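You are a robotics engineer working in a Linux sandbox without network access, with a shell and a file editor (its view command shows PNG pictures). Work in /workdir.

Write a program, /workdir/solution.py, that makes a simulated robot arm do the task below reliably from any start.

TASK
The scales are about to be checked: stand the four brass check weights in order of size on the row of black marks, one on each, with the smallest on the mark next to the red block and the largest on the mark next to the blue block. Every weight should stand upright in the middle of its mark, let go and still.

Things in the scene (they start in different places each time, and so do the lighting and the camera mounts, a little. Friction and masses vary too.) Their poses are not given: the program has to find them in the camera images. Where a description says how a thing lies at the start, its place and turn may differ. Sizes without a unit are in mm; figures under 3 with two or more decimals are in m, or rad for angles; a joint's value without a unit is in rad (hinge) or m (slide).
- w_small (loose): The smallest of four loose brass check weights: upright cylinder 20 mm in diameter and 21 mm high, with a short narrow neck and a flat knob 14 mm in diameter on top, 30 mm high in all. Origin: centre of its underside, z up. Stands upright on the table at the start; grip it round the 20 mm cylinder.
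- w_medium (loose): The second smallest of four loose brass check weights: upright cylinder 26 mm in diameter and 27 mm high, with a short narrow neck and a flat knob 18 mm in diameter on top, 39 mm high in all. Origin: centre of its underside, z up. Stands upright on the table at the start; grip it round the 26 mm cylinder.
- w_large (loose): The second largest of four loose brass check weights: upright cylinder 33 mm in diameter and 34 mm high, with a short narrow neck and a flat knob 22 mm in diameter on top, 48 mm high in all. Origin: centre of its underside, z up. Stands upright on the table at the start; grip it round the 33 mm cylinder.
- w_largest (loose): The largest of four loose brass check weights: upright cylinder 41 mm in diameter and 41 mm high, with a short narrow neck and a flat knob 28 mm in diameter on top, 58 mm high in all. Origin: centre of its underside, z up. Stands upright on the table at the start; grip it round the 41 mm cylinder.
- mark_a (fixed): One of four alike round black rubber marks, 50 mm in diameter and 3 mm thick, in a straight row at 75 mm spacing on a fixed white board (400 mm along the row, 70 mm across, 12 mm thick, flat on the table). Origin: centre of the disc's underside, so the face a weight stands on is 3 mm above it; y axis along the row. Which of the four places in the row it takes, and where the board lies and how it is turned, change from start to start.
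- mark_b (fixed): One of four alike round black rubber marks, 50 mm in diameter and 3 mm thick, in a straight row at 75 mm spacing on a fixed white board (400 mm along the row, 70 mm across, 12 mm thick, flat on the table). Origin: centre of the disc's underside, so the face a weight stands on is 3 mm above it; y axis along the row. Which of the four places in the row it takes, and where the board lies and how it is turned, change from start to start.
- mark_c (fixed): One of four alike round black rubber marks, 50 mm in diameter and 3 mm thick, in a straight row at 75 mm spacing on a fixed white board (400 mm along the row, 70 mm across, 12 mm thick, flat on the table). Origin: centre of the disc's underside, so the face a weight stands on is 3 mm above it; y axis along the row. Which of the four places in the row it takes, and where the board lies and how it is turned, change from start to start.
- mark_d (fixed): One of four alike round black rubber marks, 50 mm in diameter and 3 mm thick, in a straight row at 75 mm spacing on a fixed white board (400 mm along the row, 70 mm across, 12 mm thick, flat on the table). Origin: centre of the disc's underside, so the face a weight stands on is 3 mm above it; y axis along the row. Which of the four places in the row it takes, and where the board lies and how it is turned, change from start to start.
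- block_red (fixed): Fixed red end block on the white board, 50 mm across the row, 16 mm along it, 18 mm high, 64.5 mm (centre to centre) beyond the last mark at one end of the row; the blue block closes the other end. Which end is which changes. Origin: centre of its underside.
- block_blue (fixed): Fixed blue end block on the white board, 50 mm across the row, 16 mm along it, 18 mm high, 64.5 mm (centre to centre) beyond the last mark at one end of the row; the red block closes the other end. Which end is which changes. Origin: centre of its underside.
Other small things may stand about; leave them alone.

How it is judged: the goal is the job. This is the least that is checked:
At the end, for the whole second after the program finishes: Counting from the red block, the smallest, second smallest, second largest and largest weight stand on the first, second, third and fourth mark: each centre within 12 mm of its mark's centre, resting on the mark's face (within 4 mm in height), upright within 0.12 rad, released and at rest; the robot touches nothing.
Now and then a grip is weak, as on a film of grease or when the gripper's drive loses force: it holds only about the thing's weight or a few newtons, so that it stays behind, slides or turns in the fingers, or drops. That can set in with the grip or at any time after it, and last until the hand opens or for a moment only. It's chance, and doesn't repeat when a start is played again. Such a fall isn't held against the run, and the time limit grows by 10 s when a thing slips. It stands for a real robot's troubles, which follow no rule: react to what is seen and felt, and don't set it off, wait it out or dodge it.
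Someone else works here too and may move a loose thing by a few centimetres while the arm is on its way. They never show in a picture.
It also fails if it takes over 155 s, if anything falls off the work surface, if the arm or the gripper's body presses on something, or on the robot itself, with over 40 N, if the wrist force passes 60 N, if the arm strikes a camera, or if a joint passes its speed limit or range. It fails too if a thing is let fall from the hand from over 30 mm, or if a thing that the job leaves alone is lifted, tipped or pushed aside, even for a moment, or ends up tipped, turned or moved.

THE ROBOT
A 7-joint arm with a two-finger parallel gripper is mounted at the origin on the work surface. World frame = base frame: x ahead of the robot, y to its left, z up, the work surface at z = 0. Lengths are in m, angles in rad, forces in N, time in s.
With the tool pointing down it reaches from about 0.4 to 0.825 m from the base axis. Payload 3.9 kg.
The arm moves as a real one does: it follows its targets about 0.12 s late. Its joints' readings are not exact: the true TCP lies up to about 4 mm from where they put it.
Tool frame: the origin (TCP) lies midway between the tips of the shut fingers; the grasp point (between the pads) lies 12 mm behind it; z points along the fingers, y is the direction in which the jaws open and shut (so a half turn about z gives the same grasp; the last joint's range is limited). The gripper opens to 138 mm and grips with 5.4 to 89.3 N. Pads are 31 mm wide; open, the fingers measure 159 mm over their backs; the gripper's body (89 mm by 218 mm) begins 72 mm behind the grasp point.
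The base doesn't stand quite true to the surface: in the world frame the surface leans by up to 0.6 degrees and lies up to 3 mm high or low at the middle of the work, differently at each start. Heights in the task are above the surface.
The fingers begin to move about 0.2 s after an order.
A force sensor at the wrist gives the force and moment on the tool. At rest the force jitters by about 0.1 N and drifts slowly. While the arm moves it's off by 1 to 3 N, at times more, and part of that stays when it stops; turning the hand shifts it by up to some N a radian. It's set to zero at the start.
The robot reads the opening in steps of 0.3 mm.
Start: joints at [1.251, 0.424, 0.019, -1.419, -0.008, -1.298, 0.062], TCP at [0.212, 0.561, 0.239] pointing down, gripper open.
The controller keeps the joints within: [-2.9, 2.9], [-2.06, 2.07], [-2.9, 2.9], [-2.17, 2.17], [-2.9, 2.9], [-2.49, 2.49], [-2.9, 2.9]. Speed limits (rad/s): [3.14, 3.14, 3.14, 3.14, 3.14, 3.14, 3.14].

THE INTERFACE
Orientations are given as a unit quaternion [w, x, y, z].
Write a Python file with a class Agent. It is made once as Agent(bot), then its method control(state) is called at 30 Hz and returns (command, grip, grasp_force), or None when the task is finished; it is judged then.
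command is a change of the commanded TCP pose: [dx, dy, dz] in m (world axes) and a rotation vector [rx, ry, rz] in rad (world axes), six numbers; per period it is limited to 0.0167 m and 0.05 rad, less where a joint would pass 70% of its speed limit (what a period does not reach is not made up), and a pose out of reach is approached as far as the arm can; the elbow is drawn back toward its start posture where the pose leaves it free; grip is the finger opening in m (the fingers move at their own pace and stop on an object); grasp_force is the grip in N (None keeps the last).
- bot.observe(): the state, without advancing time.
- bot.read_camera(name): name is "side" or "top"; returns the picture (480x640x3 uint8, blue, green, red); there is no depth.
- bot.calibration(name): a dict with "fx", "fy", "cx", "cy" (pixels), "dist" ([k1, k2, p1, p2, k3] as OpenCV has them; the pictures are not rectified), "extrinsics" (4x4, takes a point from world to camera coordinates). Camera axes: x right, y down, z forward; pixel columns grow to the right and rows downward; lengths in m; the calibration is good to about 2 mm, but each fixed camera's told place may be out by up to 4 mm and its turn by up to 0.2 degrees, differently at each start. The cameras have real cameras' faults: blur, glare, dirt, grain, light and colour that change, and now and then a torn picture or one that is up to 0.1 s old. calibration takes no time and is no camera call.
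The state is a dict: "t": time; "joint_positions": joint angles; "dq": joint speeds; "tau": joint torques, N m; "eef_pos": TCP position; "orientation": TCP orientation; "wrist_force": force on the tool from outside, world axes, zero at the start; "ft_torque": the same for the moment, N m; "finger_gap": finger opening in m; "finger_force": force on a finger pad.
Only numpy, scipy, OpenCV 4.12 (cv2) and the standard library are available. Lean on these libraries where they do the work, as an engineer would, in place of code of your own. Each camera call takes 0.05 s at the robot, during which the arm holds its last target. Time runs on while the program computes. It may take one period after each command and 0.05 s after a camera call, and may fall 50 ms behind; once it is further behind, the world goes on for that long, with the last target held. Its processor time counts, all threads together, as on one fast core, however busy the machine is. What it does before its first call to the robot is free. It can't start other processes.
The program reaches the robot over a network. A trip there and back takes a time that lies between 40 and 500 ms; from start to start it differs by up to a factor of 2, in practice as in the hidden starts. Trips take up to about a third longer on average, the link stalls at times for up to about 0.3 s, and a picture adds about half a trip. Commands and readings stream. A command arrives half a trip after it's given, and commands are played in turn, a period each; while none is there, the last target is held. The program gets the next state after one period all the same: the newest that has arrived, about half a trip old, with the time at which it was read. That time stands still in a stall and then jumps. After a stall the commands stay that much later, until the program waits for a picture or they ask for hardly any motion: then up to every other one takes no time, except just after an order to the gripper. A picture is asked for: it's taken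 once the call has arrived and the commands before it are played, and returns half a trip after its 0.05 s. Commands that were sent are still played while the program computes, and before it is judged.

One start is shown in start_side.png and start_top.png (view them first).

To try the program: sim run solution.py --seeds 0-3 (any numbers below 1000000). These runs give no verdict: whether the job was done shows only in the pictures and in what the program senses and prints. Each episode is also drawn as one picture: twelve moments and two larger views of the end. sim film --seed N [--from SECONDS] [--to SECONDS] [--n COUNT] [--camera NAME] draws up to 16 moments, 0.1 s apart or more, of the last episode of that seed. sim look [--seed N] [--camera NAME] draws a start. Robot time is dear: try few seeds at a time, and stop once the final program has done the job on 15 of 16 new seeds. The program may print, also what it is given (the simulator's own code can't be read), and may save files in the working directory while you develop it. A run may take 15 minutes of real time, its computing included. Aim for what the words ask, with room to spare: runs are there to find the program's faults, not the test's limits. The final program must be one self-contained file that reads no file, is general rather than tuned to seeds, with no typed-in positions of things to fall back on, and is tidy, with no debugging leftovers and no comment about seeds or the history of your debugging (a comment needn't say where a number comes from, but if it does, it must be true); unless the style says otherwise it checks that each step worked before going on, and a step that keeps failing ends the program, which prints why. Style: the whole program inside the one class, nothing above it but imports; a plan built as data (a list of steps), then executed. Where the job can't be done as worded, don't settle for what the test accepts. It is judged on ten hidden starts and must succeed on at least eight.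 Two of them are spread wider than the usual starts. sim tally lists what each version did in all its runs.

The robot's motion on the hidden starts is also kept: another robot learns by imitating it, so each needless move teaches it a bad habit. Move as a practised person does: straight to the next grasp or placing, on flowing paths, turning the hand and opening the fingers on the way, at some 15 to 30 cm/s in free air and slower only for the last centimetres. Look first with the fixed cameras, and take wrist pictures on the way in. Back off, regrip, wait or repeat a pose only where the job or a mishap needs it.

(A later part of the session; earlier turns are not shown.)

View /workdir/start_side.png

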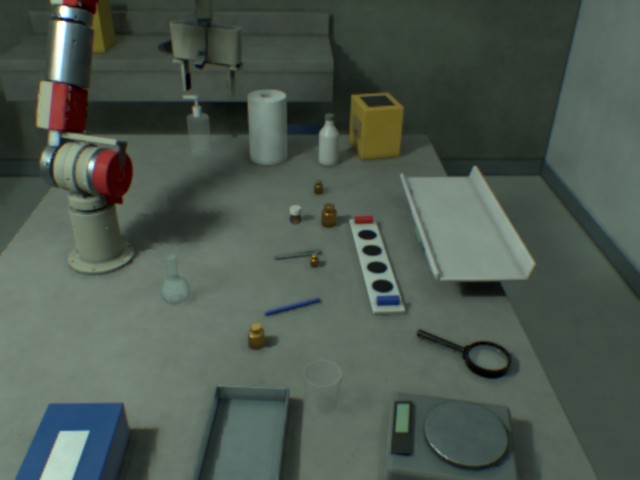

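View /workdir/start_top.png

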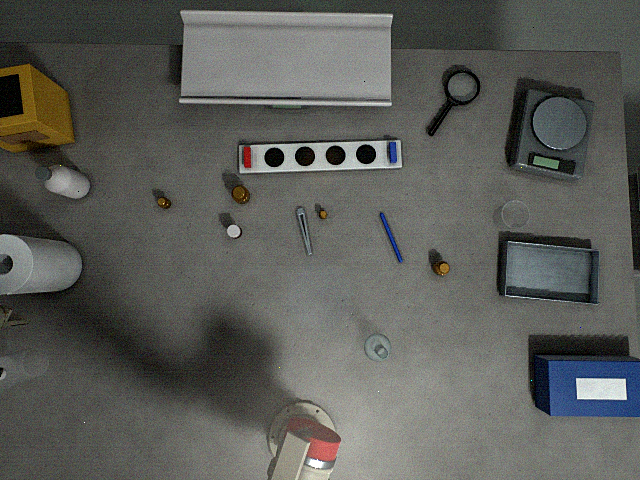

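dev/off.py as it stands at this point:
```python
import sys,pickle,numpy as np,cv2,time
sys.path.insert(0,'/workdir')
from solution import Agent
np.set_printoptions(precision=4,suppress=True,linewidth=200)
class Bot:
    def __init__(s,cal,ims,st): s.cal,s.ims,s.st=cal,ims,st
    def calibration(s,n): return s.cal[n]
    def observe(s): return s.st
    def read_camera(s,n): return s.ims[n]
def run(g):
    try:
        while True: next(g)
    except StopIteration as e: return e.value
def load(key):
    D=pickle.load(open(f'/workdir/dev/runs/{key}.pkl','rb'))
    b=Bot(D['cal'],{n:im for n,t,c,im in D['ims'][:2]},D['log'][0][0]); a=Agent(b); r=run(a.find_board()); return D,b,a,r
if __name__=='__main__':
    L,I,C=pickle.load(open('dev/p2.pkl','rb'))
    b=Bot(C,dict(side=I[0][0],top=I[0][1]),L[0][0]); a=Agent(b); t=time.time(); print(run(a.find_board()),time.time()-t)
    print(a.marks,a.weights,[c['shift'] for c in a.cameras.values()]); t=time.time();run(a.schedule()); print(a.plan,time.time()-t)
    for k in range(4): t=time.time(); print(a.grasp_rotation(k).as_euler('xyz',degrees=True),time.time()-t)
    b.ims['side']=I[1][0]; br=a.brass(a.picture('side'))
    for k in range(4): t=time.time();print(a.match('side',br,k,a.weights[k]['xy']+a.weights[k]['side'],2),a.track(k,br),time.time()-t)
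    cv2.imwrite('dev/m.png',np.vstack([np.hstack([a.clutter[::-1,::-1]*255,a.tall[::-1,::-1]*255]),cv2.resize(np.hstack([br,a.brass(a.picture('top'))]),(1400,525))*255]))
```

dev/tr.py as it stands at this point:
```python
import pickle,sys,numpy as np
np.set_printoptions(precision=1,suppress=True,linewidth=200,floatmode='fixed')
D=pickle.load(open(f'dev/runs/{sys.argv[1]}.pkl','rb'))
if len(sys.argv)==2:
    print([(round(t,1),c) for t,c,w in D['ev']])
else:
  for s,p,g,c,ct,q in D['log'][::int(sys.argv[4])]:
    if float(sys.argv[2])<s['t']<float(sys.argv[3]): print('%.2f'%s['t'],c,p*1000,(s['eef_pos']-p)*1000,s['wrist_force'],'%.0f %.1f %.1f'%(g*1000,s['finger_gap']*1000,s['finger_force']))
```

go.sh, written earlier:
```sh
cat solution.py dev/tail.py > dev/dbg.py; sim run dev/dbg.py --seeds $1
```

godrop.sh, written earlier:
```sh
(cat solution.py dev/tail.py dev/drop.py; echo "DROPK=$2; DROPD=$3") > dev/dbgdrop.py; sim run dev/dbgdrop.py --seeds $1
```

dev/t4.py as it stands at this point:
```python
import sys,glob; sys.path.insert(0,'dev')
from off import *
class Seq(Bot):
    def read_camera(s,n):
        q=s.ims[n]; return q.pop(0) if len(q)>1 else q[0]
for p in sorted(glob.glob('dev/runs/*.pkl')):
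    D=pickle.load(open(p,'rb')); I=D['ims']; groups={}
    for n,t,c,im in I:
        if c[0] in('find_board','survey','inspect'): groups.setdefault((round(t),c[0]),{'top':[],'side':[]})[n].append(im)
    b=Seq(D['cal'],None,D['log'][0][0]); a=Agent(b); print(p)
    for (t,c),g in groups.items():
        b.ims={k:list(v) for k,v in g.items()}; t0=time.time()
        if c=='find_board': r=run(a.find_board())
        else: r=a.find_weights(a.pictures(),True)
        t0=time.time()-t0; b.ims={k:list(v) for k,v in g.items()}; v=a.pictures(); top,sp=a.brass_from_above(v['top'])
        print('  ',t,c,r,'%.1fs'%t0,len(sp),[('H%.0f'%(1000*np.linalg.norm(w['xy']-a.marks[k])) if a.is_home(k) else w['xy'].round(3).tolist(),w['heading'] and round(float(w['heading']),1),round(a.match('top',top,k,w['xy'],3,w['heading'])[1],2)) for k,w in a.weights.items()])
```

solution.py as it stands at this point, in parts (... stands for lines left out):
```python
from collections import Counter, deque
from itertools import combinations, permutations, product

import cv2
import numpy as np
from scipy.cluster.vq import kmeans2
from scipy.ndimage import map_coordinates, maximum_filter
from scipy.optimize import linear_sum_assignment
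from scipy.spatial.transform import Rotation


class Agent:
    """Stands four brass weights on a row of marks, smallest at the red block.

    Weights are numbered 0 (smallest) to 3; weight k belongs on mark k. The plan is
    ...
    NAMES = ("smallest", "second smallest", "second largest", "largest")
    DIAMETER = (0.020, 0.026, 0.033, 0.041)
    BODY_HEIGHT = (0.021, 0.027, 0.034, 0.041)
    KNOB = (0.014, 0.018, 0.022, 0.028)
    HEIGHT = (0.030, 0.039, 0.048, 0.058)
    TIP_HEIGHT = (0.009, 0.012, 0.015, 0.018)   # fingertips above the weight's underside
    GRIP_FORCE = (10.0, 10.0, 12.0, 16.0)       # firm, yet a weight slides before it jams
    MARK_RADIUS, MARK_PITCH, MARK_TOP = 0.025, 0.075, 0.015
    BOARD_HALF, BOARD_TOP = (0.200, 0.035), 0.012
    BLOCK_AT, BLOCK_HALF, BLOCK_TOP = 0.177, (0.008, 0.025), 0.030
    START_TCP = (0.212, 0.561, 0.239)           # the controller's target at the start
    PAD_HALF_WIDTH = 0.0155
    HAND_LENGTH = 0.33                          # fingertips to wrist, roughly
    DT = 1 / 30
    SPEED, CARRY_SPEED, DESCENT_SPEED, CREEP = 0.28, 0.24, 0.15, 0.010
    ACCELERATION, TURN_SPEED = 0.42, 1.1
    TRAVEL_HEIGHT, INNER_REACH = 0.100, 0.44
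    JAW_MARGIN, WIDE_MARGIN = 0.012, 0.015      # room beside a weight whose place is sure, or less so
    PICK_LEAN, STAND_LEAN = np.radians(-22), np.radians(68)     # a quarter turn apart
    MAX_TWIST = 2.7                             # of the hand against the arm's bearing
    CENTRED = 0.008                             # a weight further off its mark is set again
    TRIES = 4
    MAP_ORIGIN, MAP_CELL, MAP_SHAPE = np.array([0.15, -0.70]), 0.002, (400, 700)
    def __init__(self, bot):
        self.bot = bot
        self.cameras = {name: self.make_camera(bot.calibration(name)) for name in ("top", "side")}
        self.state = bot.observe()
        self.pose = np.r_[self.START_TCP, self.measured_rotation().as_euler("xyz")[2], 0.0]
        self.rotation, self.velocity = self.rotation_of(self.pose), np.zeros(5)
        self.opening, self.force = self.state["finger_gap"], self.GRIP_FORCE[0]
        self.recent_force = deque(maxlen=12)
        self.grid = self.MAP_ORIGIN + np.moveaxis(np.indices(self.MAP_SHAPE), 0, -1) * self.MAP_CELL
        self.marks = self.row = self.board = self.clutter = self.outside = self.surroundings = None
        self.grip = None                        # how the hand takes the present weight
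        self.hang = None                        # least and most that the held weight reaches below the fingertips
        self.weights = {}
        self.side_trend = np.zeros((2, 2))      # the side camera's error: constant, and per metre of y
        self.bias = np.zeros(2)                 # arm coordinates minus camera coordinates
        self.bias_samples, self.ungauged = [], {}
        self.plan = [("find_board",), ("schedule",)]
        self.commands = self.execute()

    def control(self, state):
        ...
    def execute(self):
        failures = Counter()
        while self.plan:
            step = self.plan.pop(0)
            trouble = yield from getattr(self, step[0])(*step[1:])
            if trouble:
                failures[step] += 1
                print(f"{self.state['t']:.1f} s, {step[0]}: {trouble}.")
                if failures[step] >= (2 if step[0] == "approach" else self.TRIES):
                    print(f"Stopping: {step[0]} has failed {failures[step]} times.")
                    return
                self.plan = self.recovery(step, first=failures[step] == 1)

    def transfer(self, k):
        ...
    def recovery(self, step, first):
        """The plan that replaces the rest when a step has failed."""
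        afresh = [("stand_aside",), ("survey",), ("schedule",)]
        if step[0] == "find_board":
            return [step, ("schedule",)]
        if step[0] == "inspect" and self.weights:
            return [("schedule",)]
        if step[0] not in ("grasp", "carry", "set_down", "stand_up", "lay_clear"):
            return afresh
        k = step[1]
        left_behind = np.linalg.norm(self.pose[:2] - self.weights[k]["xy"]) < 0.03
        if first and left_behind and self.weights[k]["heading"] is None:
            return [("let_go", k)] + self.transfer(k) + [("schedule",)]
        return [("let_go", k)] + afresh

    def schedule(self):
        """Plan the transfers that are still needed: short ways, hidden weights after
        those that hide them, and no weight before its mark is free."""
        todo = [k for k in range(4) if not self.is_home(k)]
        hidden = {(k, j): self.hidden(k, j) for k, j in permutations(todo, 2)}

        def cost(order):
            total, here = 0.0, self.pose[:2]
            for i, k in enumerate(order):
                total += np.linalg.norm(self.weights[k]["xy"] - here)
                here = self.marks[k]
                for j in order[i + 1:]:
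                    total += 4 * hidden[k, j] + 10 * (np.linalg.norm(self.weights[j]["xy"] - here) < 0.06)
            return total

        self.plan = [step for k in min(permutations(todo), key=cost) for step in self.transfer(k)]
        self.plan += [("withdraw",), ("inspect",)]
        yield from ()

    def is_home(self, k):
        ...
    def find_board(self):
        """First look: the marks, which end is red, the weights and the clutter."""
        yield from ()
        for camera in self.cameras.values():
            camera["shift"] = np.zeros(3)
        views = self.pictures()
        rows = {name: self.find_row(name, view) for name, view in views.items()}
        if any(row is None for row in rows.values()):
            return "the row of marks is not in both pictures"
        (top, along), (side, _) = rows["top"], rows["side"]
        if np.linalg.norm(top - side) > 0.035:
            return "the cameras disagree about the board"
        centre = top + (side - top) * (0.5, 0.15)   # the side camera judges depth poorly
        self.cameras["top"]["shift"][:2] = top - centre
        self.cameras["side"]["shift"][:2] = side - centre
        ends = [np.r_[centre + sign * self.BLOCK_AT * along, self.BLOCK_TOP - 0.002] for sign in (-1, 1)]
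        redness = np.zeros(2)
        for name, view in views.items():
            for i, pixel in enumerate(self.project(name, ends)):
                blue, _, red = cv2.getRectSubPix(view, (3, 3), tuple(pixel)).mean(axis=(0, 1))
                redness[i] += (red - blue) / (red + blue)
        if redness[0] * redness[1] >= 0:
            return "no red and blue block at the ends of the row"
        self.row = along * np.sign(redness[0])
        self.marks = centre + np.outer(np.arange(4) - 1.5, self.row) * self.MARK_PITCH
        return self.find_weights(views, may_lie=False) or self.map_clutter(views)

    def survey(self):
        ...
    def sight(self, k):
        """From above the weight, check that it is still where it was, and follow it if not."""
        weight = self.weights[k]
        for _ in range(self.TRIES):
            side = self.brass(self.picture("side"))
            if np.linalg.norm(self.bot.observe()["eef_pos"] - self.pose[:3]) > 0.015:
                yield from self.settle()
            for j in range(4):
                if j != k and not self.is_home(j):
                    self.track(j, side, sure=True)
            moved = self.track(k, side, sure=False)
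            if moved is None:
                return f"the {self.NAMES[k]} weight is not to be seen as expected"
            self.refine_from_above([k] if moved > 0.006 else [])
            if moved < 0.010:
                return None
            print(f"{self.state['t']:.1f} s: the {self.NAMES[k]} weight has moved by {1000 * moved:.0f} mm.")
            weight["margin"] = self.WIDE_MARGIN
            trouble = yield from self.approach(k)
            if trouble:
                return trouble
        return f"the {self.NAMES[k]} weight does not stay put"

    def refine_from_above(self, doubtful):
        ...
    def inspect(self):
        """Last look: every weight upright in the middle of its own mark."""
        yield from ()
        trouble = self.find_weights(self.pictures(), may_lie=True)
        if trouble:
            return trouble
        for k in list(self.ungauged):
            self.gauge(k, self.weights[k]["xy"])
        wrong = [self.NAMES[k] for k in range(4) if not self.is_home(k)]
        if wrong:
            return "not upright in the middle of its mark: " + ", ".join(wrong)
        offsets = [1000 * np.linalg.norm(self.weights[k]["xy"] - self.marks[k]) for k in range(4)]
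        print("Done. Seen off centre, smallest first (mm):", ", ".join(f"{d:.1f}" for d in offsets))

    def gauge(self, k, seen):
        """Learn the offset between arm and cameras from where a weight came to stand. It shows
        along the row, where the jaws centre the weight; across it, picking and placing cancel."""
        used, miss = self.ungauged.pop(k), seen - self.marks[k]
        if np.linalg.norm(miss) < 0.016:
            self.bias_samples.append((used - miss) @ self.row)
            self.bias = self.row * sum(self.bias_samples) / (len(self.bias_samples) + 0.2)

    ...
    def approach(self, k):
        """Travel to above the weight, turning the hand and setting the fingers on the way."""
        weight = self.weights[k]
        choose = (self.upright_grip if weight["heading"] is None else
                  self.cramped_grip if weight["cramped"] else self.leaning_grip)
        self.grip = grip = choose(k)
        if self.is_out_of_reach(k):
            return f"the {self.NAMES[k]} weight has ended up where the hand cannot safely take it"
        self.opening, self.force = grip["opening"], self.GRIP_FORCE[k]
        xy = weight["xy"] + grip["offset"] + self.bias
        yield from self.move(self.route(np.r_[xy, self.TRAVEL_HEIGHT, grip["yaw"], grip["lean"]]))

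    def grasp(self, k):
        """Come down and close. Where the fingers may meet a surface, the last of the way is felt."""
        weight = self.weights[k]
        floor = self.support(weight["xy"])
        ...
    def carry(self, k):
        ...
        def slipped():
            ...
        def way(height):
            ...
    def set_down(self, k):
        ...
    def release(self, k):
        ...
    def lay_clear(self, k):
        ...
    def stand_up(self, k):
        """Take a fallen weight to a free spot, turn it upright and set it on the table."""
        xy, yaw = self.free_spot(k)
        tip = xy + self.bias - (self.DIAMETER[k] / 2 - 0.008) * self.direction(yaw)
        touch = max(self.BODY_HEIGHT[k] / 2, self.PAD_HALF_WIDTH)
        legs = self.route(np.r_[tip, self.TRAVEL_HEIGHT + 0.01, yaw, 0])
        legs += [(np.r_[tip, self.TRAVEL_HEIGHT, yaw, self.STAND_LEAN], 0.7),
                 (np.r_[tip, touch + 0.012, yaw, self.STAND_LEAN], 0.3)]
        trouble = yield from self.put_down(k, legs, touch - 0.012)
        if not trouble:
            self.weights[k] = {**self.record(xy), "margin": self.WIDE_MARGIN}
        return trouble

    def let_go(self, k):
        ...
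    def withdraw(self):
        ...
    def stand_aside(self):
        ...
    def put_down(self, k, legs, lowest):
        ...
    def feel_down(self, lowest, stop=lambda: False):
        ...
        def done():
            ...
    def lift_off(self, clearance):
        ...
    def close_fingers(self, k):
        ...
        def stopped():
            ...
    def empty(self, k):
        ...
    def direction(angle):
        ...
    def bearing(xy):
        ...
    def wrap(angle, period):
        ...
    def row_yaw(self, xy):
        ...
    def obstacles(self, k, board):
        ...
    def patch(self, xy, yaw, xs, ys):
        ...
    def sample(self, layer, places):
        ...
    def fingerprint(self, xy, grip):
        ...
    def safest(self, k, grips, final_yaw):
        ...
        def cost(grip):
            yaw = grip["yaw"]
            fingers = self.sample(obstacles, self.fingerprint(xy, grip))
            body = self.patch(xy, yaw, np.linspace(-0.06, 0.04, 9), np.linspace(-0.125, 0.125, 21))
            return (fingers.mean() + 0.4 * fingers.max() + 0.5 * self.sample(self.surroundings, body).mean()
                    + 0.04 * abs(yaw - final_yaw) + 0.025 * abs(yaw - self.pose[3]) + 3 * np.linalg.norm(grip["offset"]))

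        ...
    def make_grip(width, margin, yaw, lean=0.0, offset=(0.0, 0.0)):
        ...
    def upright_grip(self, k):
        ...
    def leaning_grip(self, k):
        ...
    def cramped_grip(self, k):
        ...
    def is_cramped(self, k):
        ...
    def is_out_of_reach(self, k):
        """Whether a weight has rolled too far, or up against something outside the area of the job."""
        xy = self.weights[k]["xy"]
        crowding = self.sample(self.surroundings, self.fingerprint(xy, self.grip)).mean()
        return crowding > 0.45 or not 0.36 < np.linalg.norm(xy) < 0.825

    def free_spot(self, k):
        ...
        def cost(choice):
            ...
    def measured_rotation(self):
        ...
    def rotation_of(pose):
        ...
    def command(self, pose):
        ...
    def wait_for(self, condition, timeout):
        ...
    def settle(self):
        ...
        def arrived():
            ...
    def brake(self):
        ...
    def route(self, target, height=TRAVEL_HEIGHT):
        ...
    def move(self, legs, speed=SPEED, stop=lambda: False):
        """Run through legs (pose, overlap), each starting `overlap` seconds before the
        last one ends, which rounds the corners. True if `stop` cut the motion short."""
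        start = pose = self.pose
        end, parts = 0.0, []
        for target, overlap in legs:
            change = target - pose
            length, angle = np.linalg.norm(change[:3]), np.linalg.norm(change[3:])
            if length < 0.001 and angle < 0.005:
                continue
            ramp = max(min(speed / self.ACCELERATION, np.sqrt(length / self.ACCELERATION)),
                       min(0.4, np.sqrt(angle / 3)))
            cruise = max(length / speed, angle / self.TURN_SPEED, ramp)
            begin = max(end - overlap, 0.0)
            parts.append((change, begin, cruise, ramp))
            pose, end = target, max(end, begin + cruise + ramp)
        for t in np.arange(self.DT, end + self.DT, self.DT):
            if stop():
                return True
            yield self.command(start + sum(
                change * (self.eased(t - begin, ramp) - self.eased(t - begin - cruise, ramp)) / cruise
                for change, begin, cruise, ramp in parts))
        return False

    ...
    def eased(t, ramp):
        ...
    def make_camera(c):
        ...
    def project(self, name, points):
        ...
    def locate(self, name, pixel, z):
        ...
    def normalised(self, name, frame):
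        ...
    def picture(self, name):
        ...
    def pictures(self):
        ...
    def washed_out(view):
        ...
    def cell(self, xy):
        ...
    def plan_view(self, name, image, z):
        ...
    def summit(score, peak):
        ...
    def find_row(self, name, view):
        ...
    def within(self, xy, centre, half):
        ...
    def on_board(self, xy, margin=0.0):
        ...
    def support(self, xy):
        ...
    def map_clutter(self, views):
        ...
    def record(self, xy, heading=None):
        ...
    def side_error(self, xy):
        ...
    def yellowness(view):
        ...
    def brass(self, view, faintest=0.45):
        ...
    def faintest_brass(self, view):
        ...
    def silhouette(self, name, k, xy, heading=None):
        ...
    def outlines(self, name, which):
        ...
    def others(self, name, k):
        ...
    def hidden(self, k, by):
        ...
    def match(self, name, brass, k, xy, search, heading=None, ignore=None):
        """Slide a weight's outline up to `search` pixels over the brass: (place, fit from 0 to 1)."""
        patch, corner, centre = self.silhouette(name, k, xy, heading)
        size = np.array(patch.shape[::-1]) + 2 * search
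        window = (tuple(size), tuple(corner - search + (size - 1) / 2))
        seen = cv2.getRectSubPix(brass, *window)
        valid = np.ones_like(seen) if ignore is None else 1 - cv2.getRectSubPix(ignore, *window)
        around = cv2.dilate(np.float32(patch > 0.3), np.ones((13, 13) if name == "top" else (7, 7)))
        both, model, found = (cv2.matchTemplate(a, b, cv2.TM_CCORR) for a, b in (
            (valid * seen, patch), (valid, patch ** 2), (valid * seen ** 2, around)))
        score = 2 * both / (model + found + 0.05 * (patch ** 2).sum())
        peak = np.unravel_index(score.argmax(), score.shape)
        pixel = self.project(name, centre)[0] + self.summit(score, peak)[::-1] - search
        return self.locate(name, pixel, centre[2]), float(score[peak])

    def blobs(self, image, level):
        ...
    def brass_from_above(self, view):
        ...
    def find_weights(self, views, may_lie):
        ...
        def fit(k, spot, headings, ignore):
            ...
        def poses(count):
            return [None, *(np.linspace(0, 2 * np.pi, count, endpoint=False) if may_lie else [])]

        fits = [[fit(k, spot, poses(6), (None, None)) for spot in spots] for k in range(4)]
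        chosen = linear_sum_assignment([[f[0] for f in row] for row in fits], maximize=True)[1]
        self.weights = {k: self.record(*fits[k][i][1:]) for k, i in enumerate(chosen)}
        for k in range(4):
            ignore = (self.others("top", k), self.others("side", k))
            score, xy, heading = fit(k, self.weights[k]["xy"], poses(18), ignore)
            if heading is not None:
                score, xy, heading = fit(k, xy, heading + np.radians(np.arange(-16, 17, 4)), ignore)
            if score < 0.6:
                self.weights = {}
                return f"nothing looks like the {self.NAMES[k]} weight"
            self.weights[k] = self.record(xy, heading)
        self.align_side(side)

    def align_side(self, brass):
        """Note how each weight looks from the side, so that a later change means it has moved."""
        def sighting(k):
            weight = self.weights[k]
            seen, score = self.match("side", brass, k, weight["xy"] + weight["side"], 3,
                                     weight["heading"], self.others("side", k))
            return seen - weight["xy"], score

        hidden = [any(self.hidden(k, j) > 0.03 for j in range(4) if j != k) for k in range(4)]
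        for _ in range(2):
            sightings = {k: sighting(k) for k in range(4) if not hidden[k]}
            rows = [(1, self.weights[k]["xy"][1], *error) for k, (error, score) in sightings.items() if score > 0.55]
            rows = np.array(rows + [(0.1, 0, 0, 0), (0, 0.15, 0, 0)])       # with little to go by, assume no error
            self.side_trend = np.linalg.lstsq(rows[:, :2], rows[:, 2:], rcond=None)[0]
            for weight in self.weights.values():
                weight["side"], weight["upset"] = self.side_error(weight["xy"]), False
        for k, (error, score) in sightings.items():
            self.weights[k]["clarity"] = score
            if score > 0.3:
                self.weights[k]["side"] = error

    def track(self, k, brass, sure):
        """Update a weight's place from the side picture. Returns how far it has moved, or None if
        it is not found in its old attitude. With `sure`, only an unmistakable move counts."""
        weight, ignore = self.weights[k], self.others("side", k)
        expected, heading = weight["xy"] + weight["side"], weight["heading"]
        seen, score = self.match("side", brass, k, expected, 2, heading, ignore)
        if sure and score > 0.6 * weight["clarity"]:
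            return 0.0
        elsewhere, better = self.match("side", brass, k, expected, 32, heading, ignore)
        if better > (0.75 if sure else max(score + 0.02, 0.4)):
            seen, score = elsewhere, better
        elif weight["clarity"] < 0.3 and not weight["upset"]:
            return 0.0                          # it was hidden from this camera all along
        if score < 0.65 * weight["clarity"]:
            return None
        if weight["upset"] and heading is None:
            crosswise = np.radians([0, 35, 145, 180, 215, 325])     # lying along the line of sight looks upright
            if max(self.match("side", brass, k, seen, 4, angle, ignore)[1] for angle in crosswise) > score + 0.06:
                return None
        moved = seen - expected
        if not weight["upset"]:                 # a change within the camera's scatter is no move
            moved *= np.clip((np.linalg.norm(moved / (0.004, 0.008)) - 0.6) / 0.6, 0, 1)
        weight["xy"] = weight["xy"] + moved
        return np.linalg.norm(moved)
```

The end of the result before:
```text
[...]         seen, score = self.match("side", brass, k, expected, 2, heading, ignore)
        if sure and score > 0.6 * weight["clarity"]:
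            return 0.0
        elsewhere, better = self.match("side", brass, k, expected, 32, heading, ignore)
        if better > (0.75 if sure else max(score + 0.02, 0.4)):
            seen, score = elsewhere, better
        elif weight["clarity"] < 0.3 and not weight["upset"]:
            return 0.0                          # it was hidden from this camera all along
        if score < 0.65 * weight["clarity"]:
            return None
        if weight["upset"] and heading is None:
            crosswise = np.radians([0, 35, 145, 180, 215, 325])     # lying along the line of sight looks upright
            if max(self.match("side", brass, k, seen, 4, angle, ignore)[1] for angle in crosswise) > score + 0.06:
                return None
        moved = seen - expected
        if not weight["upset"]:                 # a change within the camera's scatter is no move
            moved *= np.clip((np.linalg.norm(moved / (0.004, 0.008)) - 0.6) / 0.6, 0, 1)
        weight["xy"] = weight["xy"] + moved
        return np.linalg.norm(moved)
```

```bash
cd /workdir; python3 - <<'E'
s=open('solution.py').read()
def rep(a,b):
    global s
    assert s.count(a)==1,(s.count(a),a); s=s.replace(a,b)
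def between(a,b,new):
    global s
    i=s.index(a); j=s.index(b,i); s=s[:i]+new+s[j:]
rep("cv2.matchTemplate(a, b, cv2.TM_CCORR) for","fftconvolve(a, b[::-1, ::-1], \"valid\") for")
rep("from scipy.spatial","from scipy.signal import fftconvolve\nfrom scipy.spatial")
rep('(2 if step[0] == "approach" else self.TRIES)','self.TRIES')
between("        rows = {name: self.find_row","        if np.linalg.norm(top - side)",'''        row = self.find_row("top", views["top"])
        if row is None:
            return "the row of marks is not in the top picture"
        (top, along), (side, _) = row, self.find_row("side", views["side"]) or row
''')
rep('''weight["xy"] + weight["side"], 3,''','''weight["xy"] + weight["side"], 4,''')
between("        for k, (error, score) in sightings.items():\n            self.weights[k][\"clarity\"]","    def track(",'''        for k, (error, score) in enumerate([sighting(k) for k in range(4)]):
            self.weights[k]["clarity"] = min(score, 0.7) if hidden[k] else score
            if score > 0.3 and not hidden[k]:
                self.weights[k]["side"] = error

''')
rep('''        for _ in range(self.TRIES):
            side =''','''        for look in range(self.TRIES):
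            side =''')
rep('''            if moved is None:
''','''            if moved is None and look == 0:     # it may just be a bad picture
                continue
            if moved is None:
''')
rep('''        self.opening, self.force = grip["opening"], self.GRIP_FORCE[k]
        xy = weight["xy"] + grip["offset"] + self.bias
        yield from self.move(self.route(np.r_[xy, self.TRAVEL_HEIGHT, grip["yaw"], grip["lean"]]))
''','''        xy = weight["xy"] + grip["offset"] + self.bias
        for command in self.move(self.route(np.r_[xy, self.TRAVEL_HEIGHT, grip["yaw"], grip["lean"]])):
            if self.pose[2] > self.TRAVEL_HEIGHT - 0.02:    # clear of the weight just released
                self.opening = grip["opening"]
            yield command
        self.opening, self.force = grip["opening"], self.GRIP_FORCE[k]
''')
rep("poses(6)","poses(8)")
open('solution.py','w').write(s)
E
python3 - <<'E'
import sys,glob; sys.path.insert(0,'dev')
from off import *
D,b,a,r=load('91111'); b.ims={n:im for n,t,c,im in D['ims'] if c[0]=='survey'}; v=a.pictures(); a.find_weights(v,True); a.map_clutter(v); print(a.transfer(2)[:5]); a.grip=a.cramped_grip(2)
print(a.grip,a.sample(a.surroundings,a.fingerprint(a.weights[2]['xy'],a.grip)).mean(),a.is_out_of_reach(2))
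n_=0
for p in sorted(glob.glob('dev/runs/*.pkl')):
    D=pickle.load(open(p,'rb'))
    for cam in('top','side'):
        I=[(t,cv2.cvtColor(im,6).astype('f4')) for n,t,c,im in D['ims'] if n==cam]
        for t,im in I[1:]:
            n_+=1; sh=[cv2.phaseCorrelate(I[0][1][y:y+60,420:].copy(),im[y:y+60,420:].copy(),cv2.createHanningWindow((220,60),5)) for y in range(60,421,60)]
            bad=[(i,np.round(s[0],1).tolist(),round(s[1],2)) for i,s in enumerate(sh) if np.abs(s[0]).max()>1 and s[1]>.3]
            if bad: print(p,cam,round(t),bad)
print(n_)
E
bash dev/go.sh 17-18; bash dev/godrop.sh 11 "[1,2]" 0.07
```

```text
[('approach', 2), ('sight', 2), ('grasp', 2), ('lay_clear', 2), ('release', 2)]
{'width': 0.033, 'opening': 0.051000000000000004, 'yaw': np.float64(-1.466076571675237), 'lean': 0.0, 'offset': array([ 0.0004, -0.0035])} 0.31335035 False
dev/runs/33958.pkl top 23 [(5, [1.0, 0.1], 0.42)]
dev/runs/64667.pkl top 19 [(6, [1.2, -0.0], 0.56)]
dev/runs/85784.pkl top 58 [(4, [1.1, 0.7], 0.5)]
124
seed 17: ran (42.61 s, 0.48 s of it while the program computed)
  peaks (forces smoothed over 0.04 s; joint_speed as a share of its limit): {'wrist_N': 14.28, 'joint_speed': 0.39}
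  printed:
    5.8 s, carry: the second smallest weight slipped out of the fingers.
    Done. Seen off centre, smallest first (mm): 1.8, 2.6, 1.7, 2.9
    key 86327 err [[-1.5, 0.9], [-0.4, 2.6], [-1.5, 0.9], [-2.9, 0.5]] bias [-0.1273 -2.5827]
seed 18: ran (36.79 s, 0.54 s of it while the program computed)
  peaks (forces smoothed over 0.04 s; joint_speed as a share of its limit): {'wrist_N': 14.47, 'joint_speed': 0.29}; upsets: ['w_small was moved 35 mm at 16.2 s']
  printed:
    17.0 s: the smallest weight has moved by 35 mm.
    Done. Seen off centre, smallest first (mm): 1.5, 2.1, 1.6, 0.9
    key 80271 err [[1.0, 1.1], [1.3, 1.6], [-0.3, 1.5], [0.4, 0.9]] bias [-0.3331 -2.1778]
seed 17 drawn, picture: /workdir/pics/film_20_17.png
seed 18 drawn, picture: /workdir/pics/film_20_18.png
2 run
seed 11: ran (73.11 s, 2.45 s of it while the program computed)
  peaks (forces smoothed over 0.04 s; joint_speed as a share of its limit): {'wrist_N': 16.21, 'joint_speed': 0.69}
  printed:
    7.2 s, carry: the second smallest weight slipped out of the fingers.
    57.6 s, inspect: nothing looks like the smallest weight.
    65.7 s, inspect: nothing looks like the smallest weight.
    Done. Seen off centre, smallest first (mm): 1.9, 4.5, 1.7, 1.2
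    key 33958 err [[-1.2, -1.5], [-0.7, -4.4], [-0.6, -1.6], [0.8, -0.9]] bias [0.3179 1.8837]
seed 11 drawn, picture: /workdir/pics/film_21_11.png
1 run
```

```bash
cd /workdir; python3 dev/tr.py 33958; python3 - <<'E'
import pickle,numpy as np,glob
from scipy.spatial.transform import Rotation as R
np.set_printoptions(precision=2,suppress=True,linewidth=200)
for key in '33958 64667 78997 85784'.split():
    L=pickle.load(open(f'dev/runs/{key}.pkl','rb'))['log']; l=max(L,key=lambda l:np.abs(l[0]['dq']).max()); print(key,l[0]['t'],l[3],l[0]['dq'],l[0]['joint_positions'],l[1],R.from_quat(l[5]).as_euler('xyz'))
    print([(l[3][1],((l[0]['eef_pos']-l[1])*1000).round(1).tolist(),round((R.from_quat(np.roll(l[0]['orientation'],-1))*R.from_quat(l[5]).inv()).magnitude(),3)) for l,m in zip(L[1:],L) if l[3]!=m[3] and l[3][0]=='release'])
E
```

View /workdir/pics/film_20_17.png

```text
[(0.0, ('find_board',)), (0.0, ('approach', 1)), (3.3, ('sight', 1)), (3.3, ('grasp', 1)), (5.1, ('carry', 1)), (7.2, ('let_go', 1)), (7.9, ('stand_aside',)), (10.8, ('survey',)), (10.8, ('approach', 3)), (13.9, ('sight', 3)), (13.9, ('grasp', 3)), (15.8, ('carry', 3)), (19.0, ('set_down', 3)), (19.7, ('release', 3)), (20.2, ('approach', 2)), (22.1, ('sight', 2)), (22.1, ('grasp', 2)), (24.3, ('carry', 2)), (27.1, ('set_down', 2)), (28.0, ('release', 2)), (28.5, ('approach', 0)), (30.0, ('sight', 0)), (30.0, ('grasp', 0)), (32.1, ('carry', 0)), (34.7, ('set_down', 0)), (35.5, ('release', 0)), (36.0, ('approach', 1)), (38.6, ('sight', 1)), (38.6, ('grasp', 1)), (43.1, ('stand_up', 1)), (47.0, ('release', 1)), (47.5, ('approach', 1)), (49.6, ('sight', 1)), (49.6, ('grasp', 1)), (51.9, ('carry', 1)), (55.0, ('set_down', 1)), (55.7, ('release', 1)), (56.1, ('withdraw',)), (57.6, ('inspect',)), (57.6, ('stand_aside',)), (62.4, ('survey',)), (62.5, ('withdraw',)), (65.7, ('inspect',)), (65.7, ('stand_aside',)), (68.8, ('survey',)), (69.1, ('withdraw',)), (70.8, ('inspect',))]
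33958 45.0333 ('stand_up', 1) [-1.12  0.03  0.54  0.    1.38 -0.13 -2.15] [ 0.49  0.32  0.07 -1.93  0.1  -0.89  1.58] [0.4  0.26 0.1 ] [ 3.14  0.61 -1.01]
[(3, [1.1, 0.1, 2.7], 0.003), (2, [0.5, -0.0, 2.5], 0.003), (0, [0.6, 0.0, 2.6], 0.003), (1, [0.6, 0.3, 3.6], 0.004), (1, [0.5, -3.5, 2.7], 0.004)]
64667 39.675 ('stand_up', 0) [ 0.62 -0.   -0.38 -0.03 -0.33  0.16  1.69] [ 0.81  0.26 -0.17 -2.07  0.35 -0.64 -0.89] [0.36 0.31 0.1 ] [ 3.14 -0.22  0.9 ]
[(1, [0.4, 0.1, 2.8], 0.009), (0, [-1.7, -1.2, 1.1], 0.011), (0, [0.4, 0.2, 4.0], 0.009), (0, [0.1, 2.0, 3.0], 0.006), (2, [0.5, -0.3, 3.0], 0.01), (3, [0.5, 0.2, 4.0], 0.009)]
78997 48.6417 ('stand_up', 0) [ 1.42 -0.05 -0.45 -0.06 -1.6   0.09  2.04] [-0.75  0.37  0.06 -1.87  0.08 -0.9  -1.57] [ 0.38 -0.32  0.11] [3.14 0.44 0.87]
[(3, [2.1, -0.3, 2.9], 0.011), (1, [0.5, 0.2, 3.1], 0.011), (0, [0.4, 0.1, 3.0], 0.011), (0, [0.5, 0.1, 3.5], 0.005), (0, [0.4, 0.2, 0.1], 0.012), (2, [1.3, 0.2, 3.4], 0.01)]
85784 29.9667 ('stand_up', 3) [-0.67  0.25  0.27  0.3   1.21 -0.18 -1.87] [ 0.41  0.26  0.3  -2.02  0.07 -0.87  1.6 ] [0.35 0.31 0.11] [ 3.14  0.45 -0.87]
[(0, [0.5, 0.2, 2.5], 0.011), (3, [0.3, 0.6, 2.5], 0.009), (3, [0.5, 0.9, 2.7], 0.01), (2, [-0.3, 3.5, 2.5], 0.006), (1, [0.0, 0.2, 1.9], 0.012)]
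```

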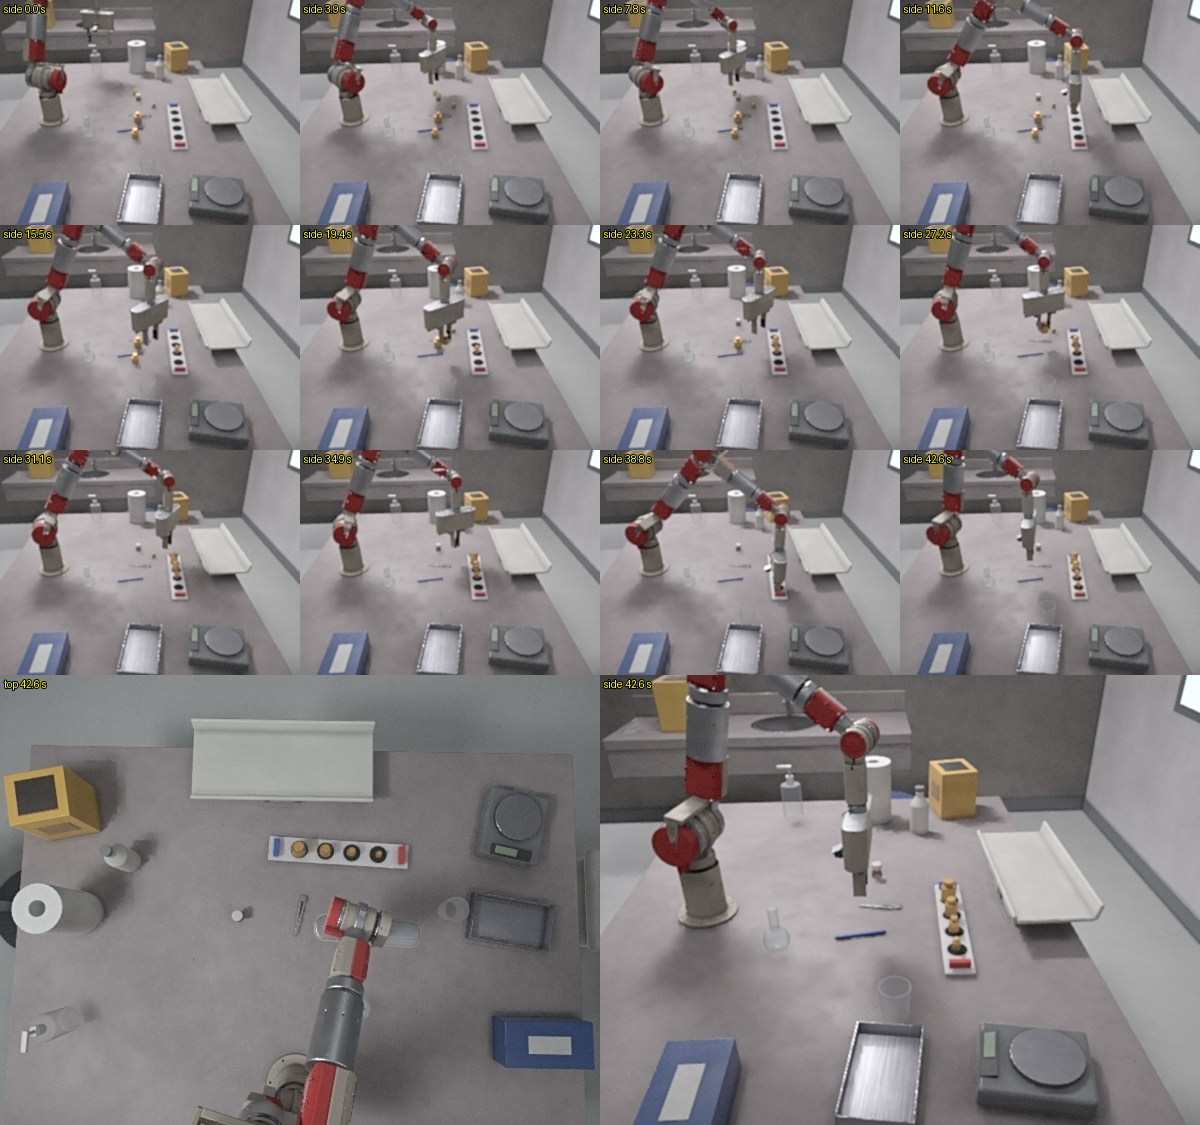

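```bash
cd /workdir; python3 - <<'E'
s=open('solution.py').read()
def rep(a,b):
    global s
    assert s.count(a)==1,(s.count(a),a); s=s.replace(a,b)
def between(a,b,new):
    global s
    i=s.index(a); j=s.index(b,i); s=s[:i]+new+s[j:]
rep("np.linalg.norm(change[:3]), np.linalg.norm(change[3:])","np.linalg.norm(change[:3]), np.hypot(change[3], 1.6 * change[4])")
rep("(np.r_[tip, self.TRAVEL_HEIGHT, yaw, self.STAND_LEAN], 0.7)","(np.r_[tip, self.TRAVEL_HEIGHT, yaw, self.STAND_LEAN], 0.45)")
rep('''        if step[0] == "inspect" and self.weights:
            return [("schedule",)]
''','''        if step[0] == "inspect" and (self.weights or first):
            return [("schedule",)] if self.weights else [step, ("report",)]
''')
rep('''        self.plan += [("withdraw",), ("inspect",)]
''','''        if todo or self.ungauged:
            self.plan += [("withdraw",), ("inspect",)]
        self.plan.append(("report",))
''')
rep('''        for k in list(self.ungauged):
            self.gauge(k, self.weights[k]["xy"])
''','')
rep('''            self.weights[k] = self.record(xy, heading)
        self.align_side(side)
''','''            self.weights[k] = self.record(xy, heading)
        self.align_side(side)
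        for k in list(self.ungauged):
            self.gauge(k, self.weights[k]["xy"])
''')
rep('''        offsets = [1000''','''
    def report(self):
        yield from ()
        offsets = [1000''')
rep('''        if np.linalg.norm(miss) < 0.016:''','''        if np.linalg.norm(miss) < 0.016 and self.weights[k]["heading"] is None:''')
rep('''        self.bias_samples, self.ungauged = [], {}
''','''        self.bias_samples = []
        self.ungauged = {}                      # weights set down but not yet seen from above: the bias used
''')
rep('''        crowding = self.sample(self.surroundings, self.fingerprint(xy, self.grip)).mean()
        return crowding > 0.45 or''','''        crowding = self.sample(self.surroundings, self.fingerprint(xy, self.grip)).mean()
        strayed = self.sample(np.float32(self.outside), xy[None])[0] > 0.5
        return (strayed and crowding > 0.2) or''')
rep("0.5 * self.sample(self.surroundings, body)","1.2 * self.sample(self.surroundings, body)")
open('solution.py','w').write(s)
E
cat > dev/slid.py <<'E'

_Log=Agent
class Agent(_Log):
    def __init__(s,bot):
        super().__init__(bot); g=s.grasp
        def grasp(k):
            r=yield from g(k)
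            if k>0: s.hang=tuple(h-(0.014 if k>1 else 0.010) for h in s.hang)
            return r
        s.grasp=grasp
E
cat solution.py dev/tail.py dev/slid.py > dev/dbgslid.py; sim run dev/dbgslid.py --seeds 19;  bash dev/godrop.sh 13-14 "[2,1]" 0.05
python3 - <<'E'
import sys; sys.path.insert(0,'dev')
from off import *
D,b,a,r=load('56312')
def tri(pt,ps):
    return min(((np.linalg.norm(a.locate('top',pt,z)-a.locate('side',ps,z)),z,a.locate('top',pt,z)) for z in np.arange(0,.3,.002)),key=lambda x:x[0])
print('beaker',tri((506,198),(345,359)),'vial',tri((206,231),(298,196)),'flask',tri((383,349),(175,253)))
E
```

```text
seed 19: ran (34.99 s, 0.34 s of it while the program computed)
  peaks (forces smoothed over 0.04 s; joint_speed as a share of its limit): {'wrist_N': 33.38, 'joint_speed': 0.32}
  printed:
    Done. Seen off centre, smallest first (mm): 4.0, 4.0, 2.5, 2.9
    key 99441 err [[2.1, 3.4], [3.9, -0.9], [2.3, 0.9], [1.5, 2.5]] bias [-0.6543 -4.1642]
seed 19 drawn, picture: /workdir/pics/film_22_19.png
1 run
seed 13: ran (42.3 s, 1.67 s of it while the program computed)
  peaks (forces smoothed over 0.04 s; joint_speed as a share of its limit): {'wrist_N': 17.88, 'joint_speed': 0.45}; upsets: ['w_small was moved 32 mm at 1.9 s']
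  printed:
    23.6 s, carry: the second largest weight slipped out of the fingers.
    35.9 s, approach: the second largest weight has ended up where the hand cannot safely take it.
    38.6 s, approach: the second largest weight has ended up where the hand cannot safely take it.
    38.6 s, approach: the second largest weight has ended up where the hand cannot safely take it.
    38.6 s, approach: the second largest weight has ended up where the hand cannot safely take it.
    Stopping: approach has failed 4 times.
    key 18186 err [[-1.1, 0.6], [-2.5, 1.7], [132.1, -342.8], [-2.6, -0.7]] bias [-0.1337 -1.5475]
seed 14: ran (83.17 s, 0.97 s of it while the program computed)
  peaks (forces smoothed over 0.04 s; joint_speed as a share of its limit): {'wrist_N': 21.02, 'joint_speed': 0.44}
  printed:
    5.6 s, carry: the largest weight slipped out of the fingers.
    18.9 s, carry: the second largest weight slipped out of the fingers.
    38.9 s, carry: the second smallest weight slipped out of the fingers.
    Done. Seen off centre, smallest first (mm): 0.8, 2.9, 0.3, 2.7
    key 67611 err [[-0.3, 0.8], [2.9, -0.2], [-0.2, 0.2], [1.9, 2.0]] bias [ 0.2117 -1.5818]
seed 13 drawn, picture: /workdir/pics/film_24_13.png
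seed 14 drawn, picture: /workdir/pics/film_24_14.png
2 run
beaker (np.float64(0.0022917562844484525), np.float64(0.066), array([ 0.5459, -0.4638])) vial (np.float64(0.00043280230748636095), np.float64(0.044), array([0.4762, 0.2279])) flask (np.float64(0.007392165812144979), np.float64(0.11), array([ 0.2161, -0.169 ]))
```

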